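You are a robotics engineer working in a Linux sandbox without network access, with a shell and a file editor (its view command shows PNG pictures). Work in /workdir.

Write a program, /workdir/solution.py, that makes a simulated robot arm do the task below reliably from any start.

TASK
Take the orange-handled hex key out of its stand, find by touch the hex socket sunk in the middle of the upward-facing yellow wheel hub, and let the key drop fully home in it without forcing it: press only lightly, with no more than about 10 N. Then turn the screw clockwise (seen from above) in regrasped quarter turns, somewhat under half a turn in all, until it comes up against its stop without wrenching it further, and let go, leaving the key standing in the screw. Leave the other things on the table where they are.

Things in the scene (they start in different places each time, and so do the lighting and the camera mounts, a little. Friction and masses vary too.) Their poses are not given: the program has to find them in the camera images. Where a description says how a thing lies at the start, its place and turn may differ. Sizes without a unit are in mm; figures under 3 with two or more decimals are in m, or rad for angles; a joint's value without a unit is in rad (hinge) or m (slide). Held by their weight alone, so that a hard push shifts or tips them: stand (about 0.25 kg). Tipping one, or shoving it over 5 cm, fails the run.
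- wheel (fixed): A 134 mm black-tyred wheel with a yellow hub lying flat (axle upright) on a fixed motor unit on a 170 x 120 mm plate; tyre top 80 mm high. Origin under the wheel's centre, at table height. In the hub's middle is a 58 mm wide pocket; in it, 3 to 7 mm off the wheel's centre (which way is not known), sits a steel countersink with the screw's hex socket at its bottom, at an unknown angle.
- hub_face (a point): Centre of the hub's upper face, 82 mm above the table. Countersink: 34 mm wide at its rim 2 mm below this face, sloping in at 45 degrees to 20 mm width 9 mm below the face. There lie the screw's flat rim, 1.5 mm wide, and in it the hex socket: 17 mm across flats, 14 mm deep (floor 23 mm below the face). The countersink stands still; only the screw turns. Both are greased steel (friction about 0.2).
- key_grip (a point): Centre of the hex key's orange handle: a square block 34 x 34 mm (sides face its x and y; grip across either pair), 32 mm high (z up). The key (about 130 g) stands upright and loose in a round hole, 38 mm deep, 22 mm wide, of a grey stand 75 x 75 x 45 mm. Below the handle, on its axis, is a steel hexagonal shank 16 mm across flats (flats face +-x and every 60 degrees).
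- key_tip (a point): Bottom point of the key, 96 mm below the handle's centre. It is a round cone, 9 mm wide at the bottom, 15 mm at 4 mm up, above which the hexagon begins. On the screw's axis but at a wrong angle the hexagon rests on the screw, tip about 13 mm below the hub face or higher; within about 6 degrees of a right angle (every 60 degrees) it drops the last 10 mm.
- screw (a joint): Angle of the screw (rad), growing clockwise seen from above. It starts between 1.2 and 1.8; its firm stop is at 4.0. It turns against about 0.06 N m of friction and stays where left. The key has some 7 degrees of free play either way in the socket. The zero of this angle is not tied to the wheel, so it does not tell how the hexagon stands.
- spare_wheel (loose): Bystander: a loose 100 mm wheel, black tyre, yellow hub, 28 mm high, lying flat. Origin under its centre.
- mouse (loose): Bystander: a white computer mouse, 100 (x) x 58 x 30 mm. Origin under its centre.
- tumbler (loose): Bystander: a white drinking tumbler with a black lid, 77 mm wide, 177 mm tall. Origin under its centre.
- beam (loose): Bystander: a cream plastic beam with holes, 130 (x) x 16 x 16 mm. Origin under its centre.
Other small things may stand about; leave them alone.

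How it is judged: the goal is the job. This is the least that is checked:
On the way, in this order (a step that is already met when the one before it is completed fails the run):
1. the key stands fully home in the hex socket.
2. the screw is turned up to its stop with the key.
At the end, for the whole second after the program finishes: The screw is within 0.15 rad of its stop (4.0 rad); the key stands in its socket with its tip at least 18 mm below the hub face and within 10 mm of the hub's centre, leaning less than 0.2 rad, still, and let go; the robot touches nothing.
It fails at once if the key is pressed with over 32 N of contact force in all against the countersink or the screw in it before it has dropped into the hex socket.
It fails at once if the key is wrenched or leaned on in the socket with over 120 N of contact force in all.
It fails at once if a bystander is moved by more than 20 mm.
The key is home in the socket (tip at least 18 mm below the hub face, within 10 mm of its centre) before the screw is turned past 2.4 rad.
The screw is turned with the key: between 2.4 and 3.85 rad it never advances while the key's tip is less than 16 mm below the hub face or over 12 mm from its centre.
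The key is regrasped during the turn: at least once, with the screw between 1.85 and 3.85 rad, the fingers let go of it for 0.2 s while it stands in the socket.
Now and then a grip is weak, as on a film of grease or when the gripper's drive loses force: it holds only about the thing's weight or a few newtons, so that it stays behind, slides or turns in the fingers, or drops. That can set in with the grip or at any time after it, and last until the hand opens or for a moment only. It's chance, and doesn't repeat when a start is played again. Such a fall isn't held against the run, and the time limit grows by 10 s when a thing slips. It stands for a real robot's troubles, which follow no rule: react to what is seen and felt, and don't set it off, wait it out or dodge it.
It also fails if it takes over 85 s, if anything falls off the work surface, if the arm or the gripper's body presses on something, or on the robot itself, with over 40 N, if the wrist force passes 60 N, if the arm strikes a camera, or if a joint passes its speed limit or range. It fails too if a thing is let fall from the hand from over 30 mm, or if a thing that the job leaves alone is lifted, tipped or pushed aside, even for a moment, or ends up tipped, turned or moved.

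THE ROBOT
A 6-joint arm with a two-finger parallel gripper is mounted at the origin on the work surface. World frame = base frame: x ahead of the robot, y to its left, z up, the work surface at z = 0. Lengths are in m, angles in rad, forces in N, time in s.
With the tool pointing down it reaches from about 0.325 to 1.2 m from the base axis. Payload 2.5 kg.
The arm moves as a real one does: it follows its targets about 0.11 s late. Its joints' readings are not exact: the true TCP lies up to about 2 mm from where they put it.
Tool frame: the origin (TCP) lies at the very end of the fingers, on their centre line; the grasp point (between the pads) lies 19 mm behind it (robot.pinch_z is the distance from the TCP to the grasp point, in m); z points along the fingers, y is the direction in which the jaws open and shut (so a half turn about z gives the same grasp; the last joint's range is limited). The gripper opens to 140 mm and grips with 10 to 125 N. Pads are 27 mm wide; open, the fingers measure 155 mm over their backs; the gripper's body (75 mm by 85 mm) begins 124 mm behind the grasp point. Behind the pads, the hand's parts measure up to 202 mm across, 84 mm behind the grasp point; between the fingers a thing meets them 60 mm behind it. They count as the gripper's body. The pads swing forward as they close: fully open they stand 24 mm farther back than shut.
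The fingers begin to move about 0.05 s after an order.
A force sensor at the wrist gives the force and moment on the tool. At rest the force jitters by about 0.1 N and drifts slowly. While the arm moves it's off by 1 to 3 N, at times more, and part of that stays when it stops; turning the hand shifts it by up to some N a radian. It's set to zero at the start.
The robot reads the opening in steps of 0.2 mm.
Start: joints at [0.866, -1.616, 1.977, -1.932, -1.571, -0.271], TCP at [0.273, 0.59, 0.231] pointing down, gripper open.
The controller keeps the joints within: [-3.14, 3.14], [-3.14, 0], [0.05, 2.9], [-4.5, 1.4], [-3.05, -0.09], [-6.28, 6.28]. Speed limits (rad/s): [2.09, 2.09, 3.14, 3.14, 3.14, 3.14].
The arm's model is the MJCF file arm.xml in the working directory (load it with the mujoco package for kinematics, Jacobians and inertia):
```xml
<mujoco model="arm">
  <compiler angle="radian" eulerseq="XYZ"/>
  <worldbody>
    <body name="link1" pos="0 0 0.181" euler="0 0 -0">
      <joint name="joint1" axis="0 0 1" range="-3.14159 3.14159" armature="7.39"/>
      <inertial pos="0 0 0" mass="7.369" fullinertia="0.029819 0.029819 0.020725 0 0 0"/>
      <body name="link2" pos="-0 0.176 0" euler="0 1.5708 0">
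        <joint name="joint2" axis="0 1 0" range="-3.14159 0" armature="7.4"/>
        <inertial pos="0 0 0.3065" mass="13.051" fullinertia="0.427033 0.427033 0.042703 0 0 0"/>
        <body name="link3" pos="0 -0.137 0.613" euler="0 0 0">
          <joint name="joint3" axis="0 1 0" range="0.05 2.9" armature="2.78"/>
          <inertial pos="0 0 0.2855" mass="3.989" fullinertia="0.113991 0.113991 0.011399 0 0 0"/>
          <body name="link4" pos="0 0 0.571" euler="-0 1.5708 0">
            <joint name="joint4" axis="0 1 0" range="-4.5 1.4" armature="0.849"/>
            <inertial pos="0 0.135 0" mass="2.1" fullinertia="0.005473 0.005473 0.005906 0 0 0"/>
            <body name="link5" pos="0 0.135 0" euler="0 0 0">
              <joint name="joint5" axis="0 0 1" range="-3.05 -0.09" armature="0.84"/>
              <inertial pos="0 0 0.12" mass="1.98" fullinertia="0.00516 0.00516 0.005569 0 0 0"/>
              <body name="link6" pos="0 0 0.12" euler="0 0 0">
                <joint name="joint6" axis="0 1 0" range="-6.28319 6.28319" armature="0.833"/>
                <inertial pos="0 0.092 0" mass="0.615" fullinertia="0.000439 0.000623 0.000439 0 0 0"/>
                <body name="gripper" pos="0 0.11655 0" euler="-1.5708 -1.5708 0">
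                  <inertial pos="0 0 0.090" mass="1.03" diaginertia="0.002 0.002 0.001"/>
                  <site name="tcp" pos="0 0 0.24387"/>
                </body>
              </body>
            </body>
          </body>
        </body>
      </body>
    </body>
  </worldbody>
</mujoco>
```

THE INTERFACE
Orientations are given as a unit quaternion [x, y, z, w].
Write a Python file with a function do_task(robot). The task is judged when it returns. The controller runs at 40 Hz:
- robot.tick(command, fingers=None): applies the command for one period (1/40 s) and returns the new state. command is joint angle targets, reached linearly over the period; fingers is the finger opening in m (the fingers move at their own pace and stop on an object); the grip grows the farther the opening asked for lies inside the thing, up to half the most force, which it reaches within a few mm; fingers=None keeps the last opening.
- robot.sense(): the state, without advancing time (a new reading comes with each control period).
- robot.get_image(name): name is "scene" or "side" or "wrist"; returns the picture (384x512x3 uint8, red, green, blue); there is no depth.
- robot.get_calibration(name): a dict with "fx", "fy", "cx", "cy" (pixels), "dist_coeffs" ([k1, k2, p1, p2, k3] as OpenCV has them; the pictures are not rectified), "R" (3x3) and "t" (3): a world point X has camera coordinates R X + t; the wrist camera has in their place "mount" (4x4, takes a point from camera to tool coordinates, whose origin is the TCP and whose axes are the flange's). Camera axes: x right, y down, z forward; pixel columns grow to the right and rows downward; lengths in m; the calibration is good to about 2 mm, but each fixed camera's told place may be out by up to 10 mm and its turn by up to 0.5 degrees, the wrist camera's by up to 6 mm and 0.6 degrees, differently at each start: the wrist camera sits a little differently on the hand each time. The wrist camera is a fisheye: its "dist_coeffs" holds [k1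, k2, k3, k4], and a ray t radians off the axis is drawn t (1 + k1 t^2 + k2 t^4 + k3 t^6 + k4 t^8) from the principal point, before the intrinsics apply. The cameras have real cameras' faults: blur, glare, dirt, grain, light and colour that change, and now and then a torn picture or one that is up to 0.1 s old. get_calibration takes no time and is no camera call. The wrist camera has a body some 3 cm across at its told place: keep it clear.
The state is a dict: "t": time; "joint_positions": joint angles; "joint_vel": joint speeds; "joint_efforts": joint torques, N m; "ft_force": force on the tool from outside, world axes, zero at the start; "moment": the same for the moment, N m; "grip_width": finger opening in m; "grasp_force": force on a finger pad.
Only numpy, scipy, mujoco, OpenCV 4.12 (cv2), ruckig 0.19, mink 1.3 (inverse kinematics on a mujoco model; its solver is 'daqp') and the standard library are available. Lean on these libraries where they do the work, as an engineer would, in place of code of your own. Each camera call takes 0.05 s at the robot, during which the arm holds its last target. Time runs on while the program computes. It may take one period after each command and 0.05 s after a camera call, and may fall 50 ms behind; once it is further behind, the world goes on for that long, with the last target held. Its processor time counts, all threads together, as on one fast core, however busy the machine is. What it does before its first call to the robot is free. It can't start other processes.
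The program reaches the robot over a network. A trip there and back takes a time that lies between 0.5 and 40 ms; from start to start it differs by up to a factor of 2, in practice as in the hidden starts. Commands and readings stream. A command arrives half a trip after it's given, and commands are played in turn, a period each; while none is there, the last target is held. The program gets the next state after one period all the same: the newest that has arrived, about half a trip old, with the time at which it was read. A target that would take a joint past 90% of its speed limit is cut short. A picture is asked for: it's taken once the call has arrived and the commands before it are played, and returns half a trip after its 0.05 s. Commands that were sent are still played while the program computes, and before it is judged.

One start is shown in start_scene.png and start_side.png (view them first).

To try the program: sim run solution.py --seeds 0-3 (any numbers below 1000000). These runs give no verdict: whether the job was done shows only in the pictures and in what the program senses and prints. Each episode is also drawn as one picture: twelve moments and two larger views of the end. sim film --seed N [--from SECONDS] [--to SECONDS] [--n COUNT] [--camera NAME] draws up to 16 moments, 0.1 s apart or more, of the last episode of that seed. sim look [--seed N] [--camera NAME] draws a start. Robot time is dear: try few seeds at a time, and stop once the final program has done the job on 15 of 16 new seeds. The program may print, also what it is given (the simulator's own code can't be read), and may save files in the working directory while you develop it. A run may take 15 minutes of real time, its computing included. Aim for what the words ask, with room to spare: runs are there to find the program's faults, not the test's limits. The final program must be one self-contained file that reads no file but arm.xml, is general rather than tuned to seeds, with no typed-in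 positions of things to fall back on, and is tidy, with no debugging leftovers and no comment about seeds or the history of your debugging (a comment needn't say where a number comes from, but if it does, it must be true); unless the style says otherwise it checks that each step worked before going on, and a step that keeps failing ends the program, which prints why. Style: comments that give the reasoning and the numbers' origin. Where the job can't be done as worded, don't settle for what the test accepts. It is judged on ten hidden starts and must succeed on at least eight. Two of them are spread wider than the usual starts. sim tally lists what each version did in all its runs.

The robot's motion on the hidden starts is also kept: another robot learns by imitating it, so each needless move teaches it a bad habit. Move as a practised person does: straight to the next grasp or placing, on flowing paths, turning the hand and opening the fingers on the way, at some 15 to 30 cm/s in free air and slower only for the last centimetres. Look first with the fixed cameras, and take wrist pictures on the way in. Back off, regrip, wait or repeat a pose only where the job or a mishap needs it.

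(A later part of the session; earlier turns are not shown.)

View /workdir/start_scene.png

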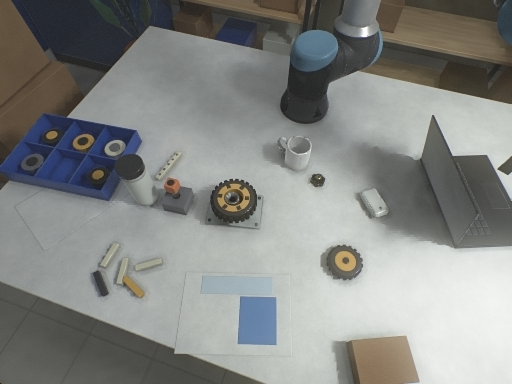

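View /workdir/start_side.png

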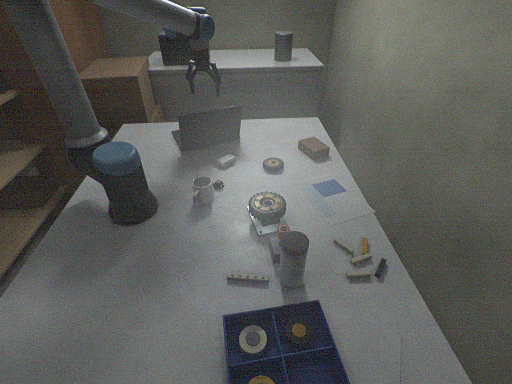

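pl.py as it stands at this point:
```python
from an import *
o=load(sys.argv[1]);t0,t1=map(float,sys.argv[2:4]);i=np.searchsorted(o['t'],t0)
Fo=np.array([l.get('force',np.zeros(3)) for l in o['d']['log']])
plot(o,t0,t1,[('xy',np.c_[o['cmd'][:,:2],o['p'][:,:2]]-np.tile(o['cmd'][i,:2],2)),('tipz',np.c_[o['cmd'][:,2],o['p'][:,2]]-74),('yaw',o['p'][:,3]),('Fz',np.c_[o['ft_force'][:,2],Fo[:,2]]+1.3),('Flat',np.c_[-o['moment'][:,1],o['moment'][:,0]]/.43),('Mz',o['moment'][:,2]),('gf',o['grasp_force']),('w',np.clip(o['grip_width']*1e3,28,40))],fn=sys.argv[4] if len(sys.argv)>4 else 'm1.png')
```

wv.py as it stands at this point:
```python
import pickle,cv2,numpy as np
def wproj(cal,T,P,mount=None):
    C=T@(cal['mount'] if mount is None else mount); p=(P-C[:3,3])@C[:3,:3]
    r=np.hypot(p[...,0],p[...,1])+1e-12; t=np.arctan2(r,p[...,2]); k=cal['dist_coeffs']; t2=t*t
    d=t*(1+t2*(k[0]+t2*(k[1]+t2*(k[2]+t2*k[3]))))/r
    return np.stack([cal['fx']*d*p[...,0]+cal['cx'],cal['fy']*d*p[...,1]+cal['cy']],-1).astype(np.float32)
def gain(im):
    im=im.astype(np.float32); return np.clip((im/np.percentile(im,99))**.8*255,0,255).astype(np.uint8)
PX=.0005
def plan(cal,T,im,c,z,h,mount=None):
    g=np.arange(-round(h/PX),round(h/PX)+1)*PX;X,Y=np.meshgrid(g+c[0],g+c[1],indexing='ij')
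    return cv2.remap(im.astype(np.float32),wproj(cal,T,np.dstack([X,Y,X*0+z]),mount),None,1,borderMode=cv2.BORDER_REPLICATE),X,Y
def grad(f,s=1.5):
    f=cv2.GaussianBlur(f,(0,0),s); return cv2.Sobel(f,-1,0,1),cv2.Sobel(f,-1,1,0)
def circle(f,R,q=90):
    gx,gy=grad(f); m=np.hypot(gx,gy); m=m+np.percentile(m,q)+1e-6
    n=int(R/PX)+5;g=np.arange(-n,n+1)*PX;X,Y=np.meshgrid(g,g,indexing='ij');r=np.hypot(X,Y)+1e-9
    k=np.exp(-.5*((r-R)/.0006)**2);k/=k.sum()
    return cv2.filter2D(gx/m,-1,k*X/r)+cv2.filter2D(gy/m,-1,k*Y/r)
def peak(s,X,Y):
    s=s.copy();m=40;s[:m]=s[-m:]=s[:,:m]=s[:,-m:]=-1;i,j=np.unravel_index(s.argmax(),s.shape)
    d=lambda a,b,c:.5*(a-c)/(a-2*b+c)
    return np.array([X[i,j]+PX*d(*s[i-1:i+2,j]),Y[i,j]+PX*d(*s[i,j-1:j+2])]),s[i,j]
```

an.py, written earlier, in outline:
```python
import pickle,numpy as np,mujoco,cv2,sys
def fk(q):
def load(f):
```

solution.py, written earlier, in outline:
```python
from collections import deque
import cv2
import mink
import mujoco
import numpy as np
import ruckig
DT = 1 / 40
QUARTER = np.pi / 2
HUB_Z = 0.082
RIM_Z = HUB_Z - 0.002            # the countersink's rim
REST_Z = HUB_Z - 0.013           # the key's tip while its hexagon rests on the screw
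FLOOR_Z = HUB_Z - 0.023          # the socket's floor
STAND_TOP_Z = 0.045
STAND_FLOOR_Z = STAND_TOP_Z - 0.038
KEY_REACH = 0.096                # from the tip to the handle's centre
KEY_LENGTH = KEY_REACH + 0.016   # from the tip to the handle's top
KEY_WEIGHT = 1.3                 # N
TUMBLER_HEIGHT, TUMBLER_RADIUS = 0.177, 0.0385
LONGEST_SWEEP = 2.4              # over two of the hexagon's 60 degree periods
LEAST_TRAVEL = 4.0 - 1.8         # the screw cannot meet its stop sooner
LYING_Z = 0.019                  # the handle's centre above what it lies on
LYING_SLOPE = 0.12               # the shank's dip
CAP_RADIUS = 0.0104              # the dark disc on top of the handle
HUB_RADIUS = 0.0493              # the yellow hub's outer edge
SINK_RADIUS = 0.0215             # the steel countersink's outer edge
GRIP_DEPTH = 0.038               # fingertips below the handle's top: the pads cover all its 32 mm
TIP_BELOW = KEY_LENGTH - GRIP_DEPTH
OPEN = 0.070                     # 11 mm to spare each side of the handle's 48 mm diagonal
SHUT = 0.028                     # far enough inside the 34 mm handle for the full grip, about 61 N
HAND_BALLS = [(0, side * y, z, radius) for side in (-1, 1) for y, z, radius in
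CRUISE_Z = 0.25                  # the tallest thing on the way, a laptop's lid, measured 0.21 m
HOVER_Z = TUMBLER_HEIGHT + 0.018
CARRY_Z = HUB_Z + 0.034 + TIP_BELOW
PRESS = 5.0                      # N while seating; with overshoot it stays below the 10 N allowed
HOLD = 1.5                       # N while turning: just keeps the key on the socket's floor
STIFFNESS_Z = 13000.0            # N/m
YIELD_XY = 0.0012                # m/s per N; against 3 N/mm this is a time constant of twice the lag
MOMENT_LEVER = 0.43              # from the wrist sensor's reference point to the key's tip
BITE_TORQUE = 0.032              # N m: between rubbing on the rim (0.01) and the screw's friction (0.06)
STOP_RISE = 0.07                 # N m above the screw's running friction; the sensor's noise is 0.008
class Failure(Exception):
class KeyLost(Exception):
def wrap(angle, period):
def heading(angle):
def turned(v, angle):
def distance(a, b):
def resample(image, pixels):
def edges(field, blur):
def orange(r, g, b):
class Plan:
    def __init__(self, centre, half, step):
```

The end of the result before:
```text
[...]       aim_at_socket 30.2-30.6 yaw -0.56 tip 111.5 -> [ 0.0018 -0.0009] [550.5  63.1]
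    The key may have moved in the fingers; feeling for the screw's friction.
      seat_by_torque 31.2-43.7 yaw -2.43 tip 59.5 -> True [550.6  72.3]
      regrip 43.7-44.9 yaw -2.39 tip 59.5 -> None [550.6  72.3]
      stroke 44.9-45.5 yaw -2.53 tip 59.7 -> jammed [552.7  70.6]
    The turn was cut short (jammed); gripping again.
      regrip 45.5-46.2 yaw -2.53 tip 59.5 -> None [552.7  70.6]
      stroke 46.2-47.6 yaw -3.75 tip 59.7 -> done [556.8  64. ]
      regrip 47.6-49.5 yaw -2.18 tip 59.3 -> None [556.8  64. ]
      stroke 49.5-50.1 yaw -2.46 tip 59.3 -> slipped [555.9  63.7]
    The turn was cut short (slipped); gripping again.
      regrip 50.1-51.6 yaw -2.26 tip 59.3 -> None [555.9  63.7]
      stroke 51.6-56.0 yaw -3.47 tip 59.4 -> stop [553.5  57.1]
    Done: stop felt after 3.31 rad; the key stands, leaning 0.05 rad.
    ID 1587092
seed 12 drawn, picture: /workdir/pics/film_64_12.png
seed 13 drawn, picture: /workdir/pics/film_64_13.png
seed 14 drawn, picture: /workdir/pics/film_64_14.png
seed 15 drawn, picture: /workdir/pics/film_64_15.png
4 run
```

```bash
cd /workdir; python pl.py data/dev_s13.pkl 35 68 m1.png; python - <<'E'
import pickle,cv2,numpy as np
from wv import gain
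P={s:[p for p in pickle.load(open(f'data/dev_s{s}.pkl','rb'))['pics']] for s in (12,13,14,15)}
W=lambda s:[p for p in P[s] if p['name']=='wrist']
print([[round(p['a']['t'],1) for p in W(s)] for s in P])
I=[gain(p['im']) for p in [W(12)[2],P[12][4]]+W(13)[3:7]+[W(14)[2]]+[W(15)[i] for i in (2,4,5,6)]+[W(13)[7]]]
cv2.imwrite('m3.png',np.vstack([np.hstack(I[i:i+4]) for i in range(0,len(I),4)])[...,::-1])
E
sim film --seed 14 --from 12 --to 30 --n 16 --camera side
```

View /workdir/m1.png

View /workdir/m3.png

View /workdir/pics/film_64_14.png

```text
[[3.5, 4.2, 9.5, 9.6, 9.7, 11.8, 11.9, 12.0, 14.0, 14.1, 14.2], [3.9, 4.4, 9.9, 14.5, 30.2, 31.2, 35.0, 35.4, 48.6, 49.4, 50.6, 51.7, 52.9, 54.0, 55.2, 57.2, 58.5, 64.2, 68.2], [3.6, 4.2, 9.4], [3.7, 4.3, 9.6, 26.0, 26.6, 30.2, 30.6, 44.0, 45.7, 49.0, 50.5, 57.0]]
picture: /workdir/pics/part_4_14.png
```

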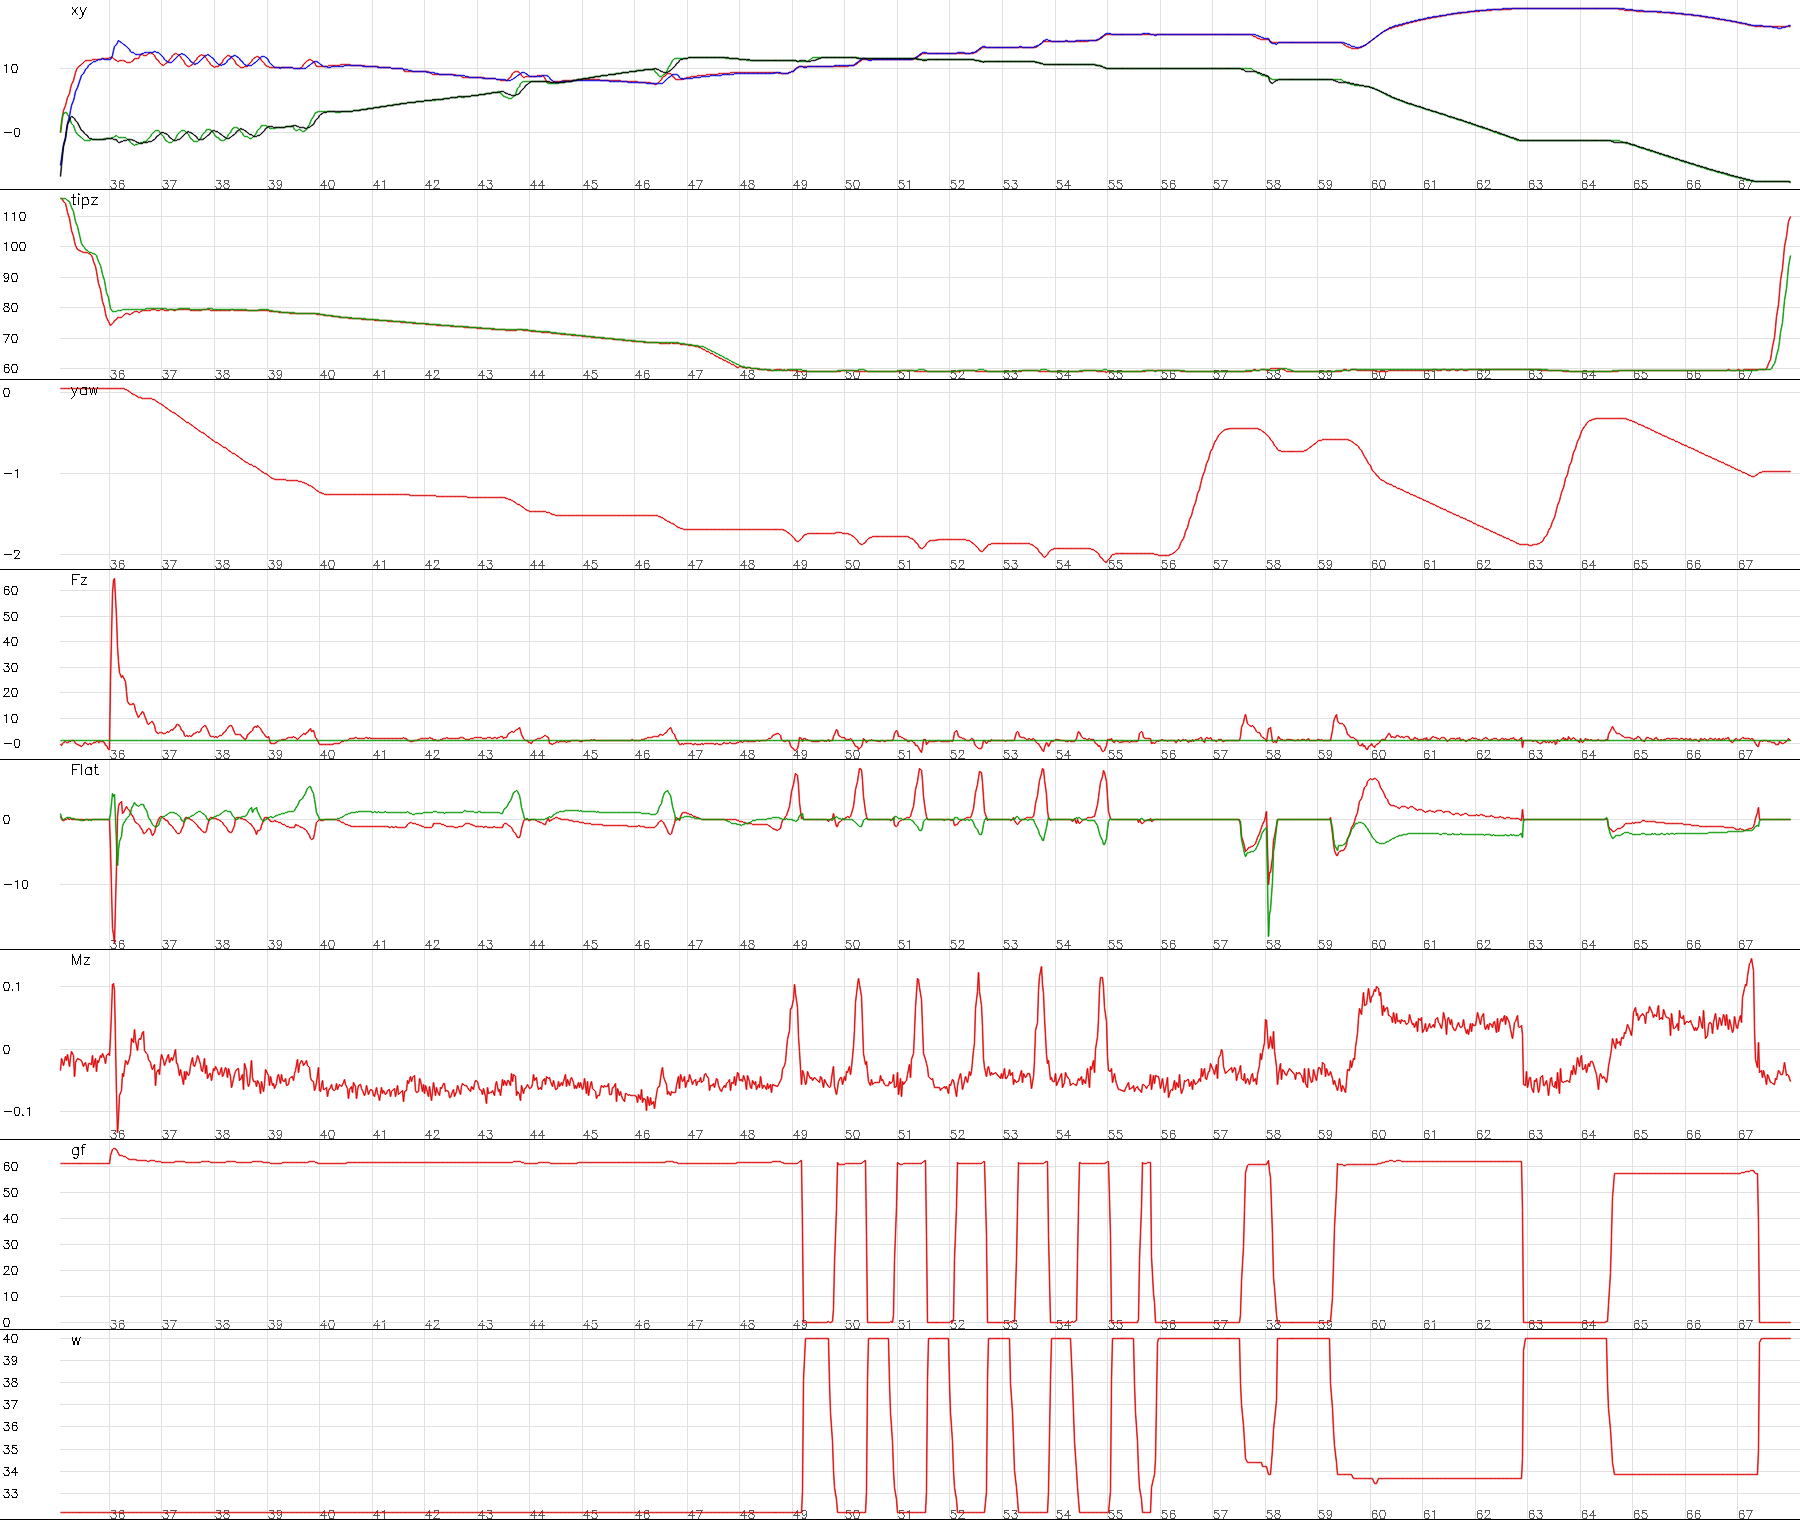

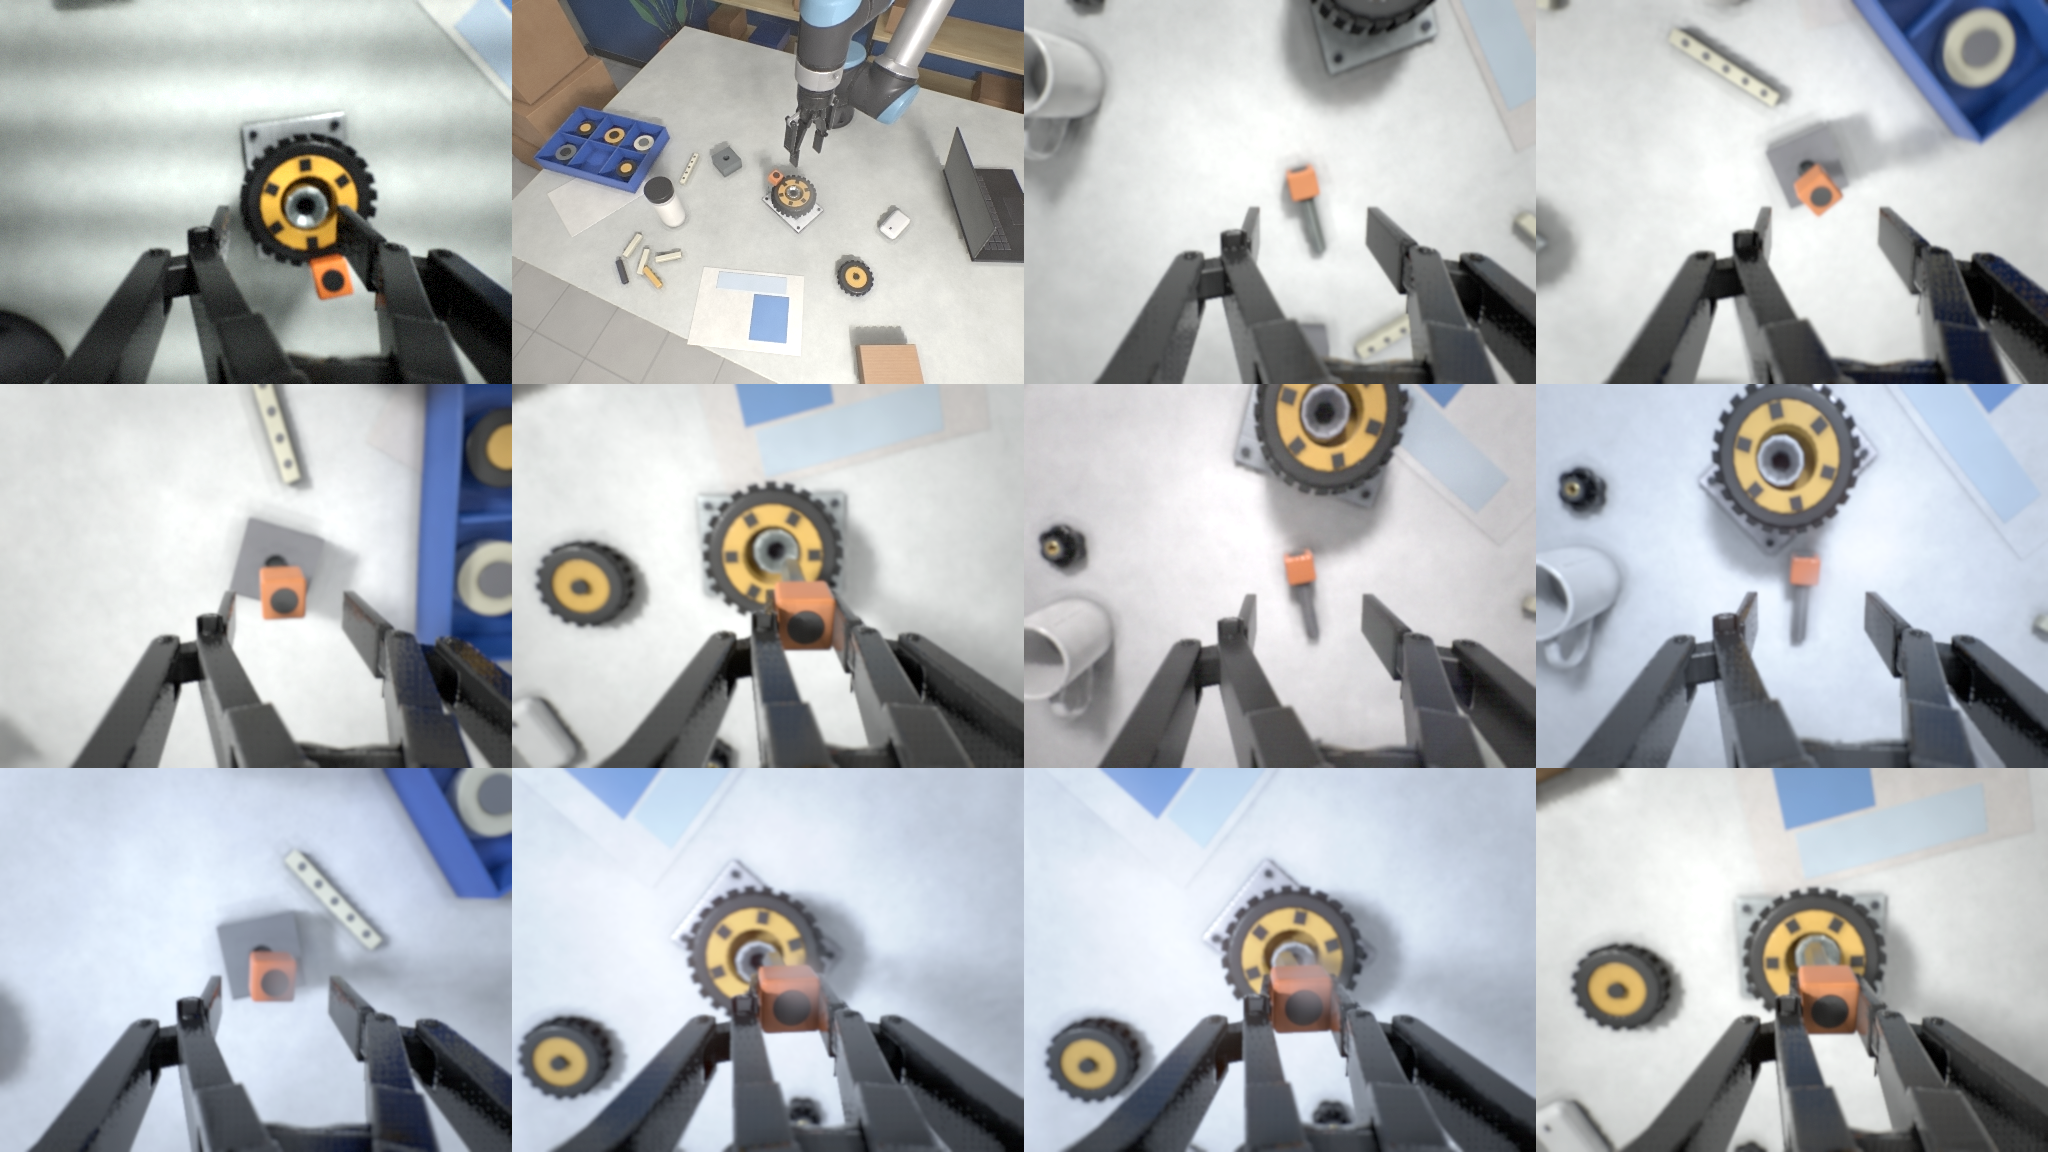

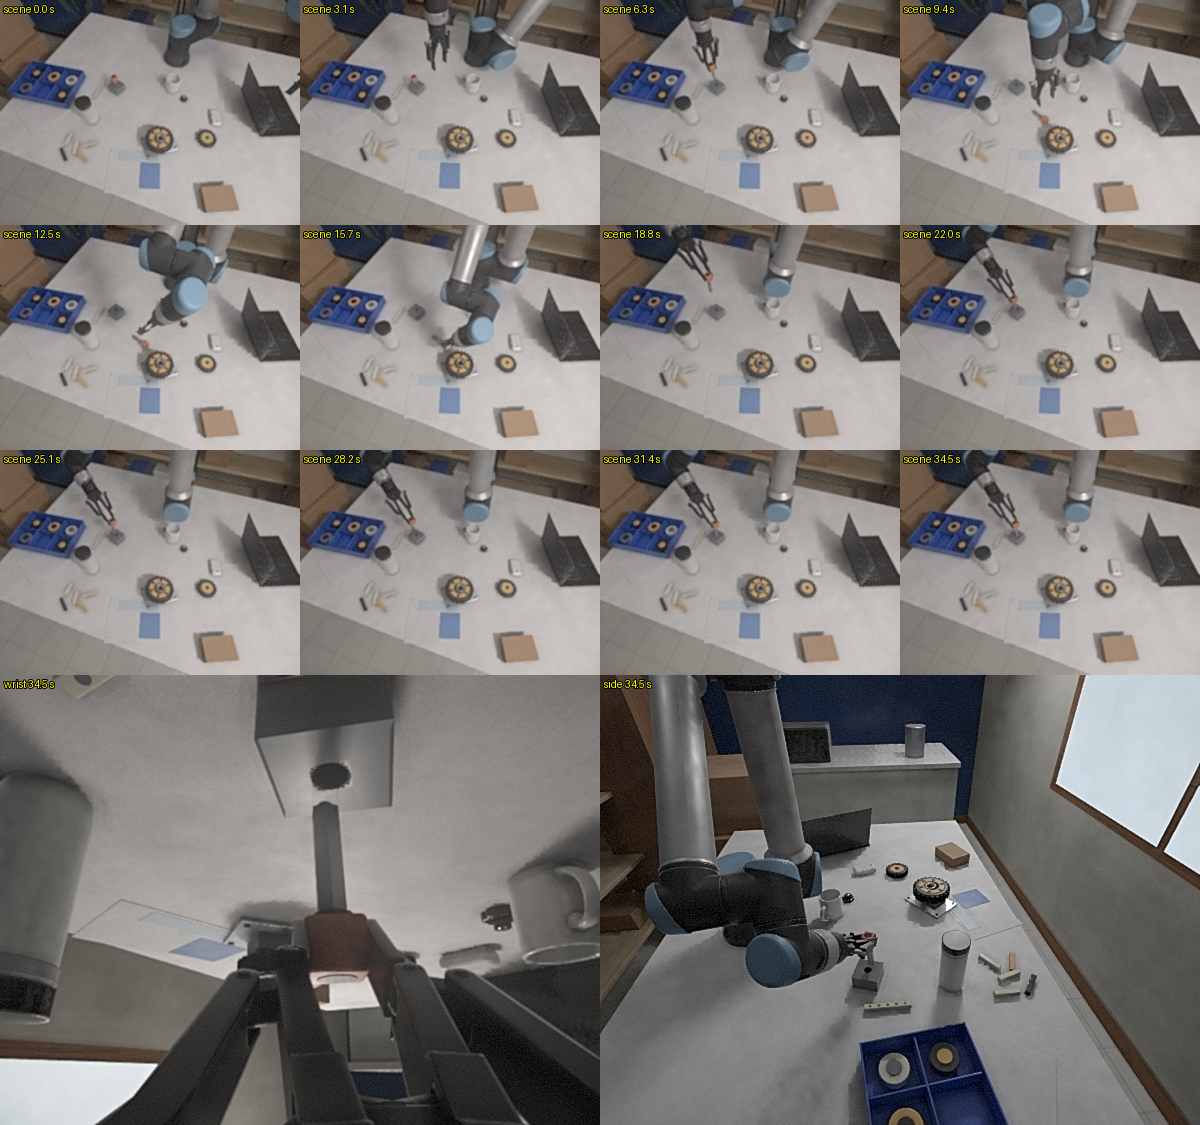

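```bash
cd /workdir; cat > t4.py <<'E'
import pickle,glob
from solution import *
np.set_printoptions(precision=2,suppress=True,linewidth=200)
class R:
    def __init__(s,d): s.d=d
    def sense(s): return s.st
    def get_calibration(s,n): return s.d['cal'][n]
    def get_image(s,n): s.st=s.p['b'];return s.p['im']
for f in sorted(glob.glob('data/dev_s*')):
    d=pickle.load(open(f,'rb'));r=R(d);r.st=d['log'][0];a=Arm(r);cam=WristCamera(a);o=[]
    for i,p in enumerate([p for p in d['pics'] if p['name']=='wrist']):
        r.p=p;r.st=p['a'];cam.snap();yaw=np.arctan2(cam.tool[1,0],cam.tool[0,0]);a.pose[3]=yaw
        if i<2: cam.calibrate()
        if cam.opening>.04: continue
        h=cam.held_handle()
        if h is None: continue
        xs=np.arange(-.025,.036,.0002);X,Y=np.meshgrid(xs+h[0],np.linspace(-.008,.008,17)-h[1],indexing='ij')
        v=resample(cam.image,cam._pixels(np.dstack([X,Y,X*0-GRIP_DEPTH])-cam.shift));pr=orange(*v.mean(1).T)
        pr=np.convolve(pr,np.ones(5)/5,'same')
        def edge(sg,inner):
            x=xs[::sg]*sg;q=pr[::sg];lvl=np.median(q[(x>inner[0])&(x<inner[1])])*.5
            k=np.argmax((x>inner[0])&(q<lvl));return np.interp(lvl,q[[k,k-1]],x[[k,k-1]])*1e3
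        o.append(np.array([h[0]*1e3,edge(1,(.015,.020)),edge(-1,(.013,.015))]))
    print(f[-7:-4],*o)
E
python t4.py; python - <<'E'
from an import *
for s,t0,t1,fn in ((14,13,34,'m1.png'),):
    o=load(f'data/dev_s{s}.pkl');i=np.searchsorted(o['t'],21)
    plot(o,t0,t1,[('xy',np.clip(o['p'][:,:2]-o['p'][i,:2],-25,25)),('z',np.clip(o['p'][:,2],0,170)),('F',o['ft_force']),('gf',o['grasp_force'])],fn)
E
```

View /workdir/m1.png

View /workdir/pics/part_4_14.png

```text
s00 [-0.71 24.75 15.02] [-0.74 24.69 14.98]
s01 [ 0.08 24.6  15.03] [ 0.13 24.76 15.08] [ 0.08 25.18 15.48]
s02 [-0.29 24.14 14.99] [-0.33 24.32 14.89] [-0.45 24.31 15.34]
s03 [-0.57 23.85 15.61] [-0.56 23.96 15.62] [-0.5  24.64 16.13]
s04 [ 0.08 22.89 14.81] [ 0.08 22.83 14.72] [ 0.07 23.26 14.99]
s05 [-0.18 23.21 15.05] [-0.19 23.35 15.09] [-0.19 23.52 15.2 ]
s06 [-0.86 25.4  15.52] [-0.86 25.12 15.55] [-0.87 25.44 15.75]
s07 [-0.03 22.8  14.52] [-0.03 23.   14.55] [-0.22 19.68 15.71]
s08 [-0.43 24.25 15.05] [-0.41 24.31 15.08]
s09 [-0.89 24.23 15.26] [-0.93 24.42 15.32]
s10 [-0.05 24.55 15.05] [-0.09 24.54 15.03]
s11 [-0.26 24.23 14.77] [-0.27 24.56 14.76]
s12
s13 [-0.63 26.99 14.39] [-0.64 26.99 14.38] [-0.94 26.65 14.75]
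s14
s15 [ 1.77 24.81 15.14] [ 1.78 25.12 15.18]
```

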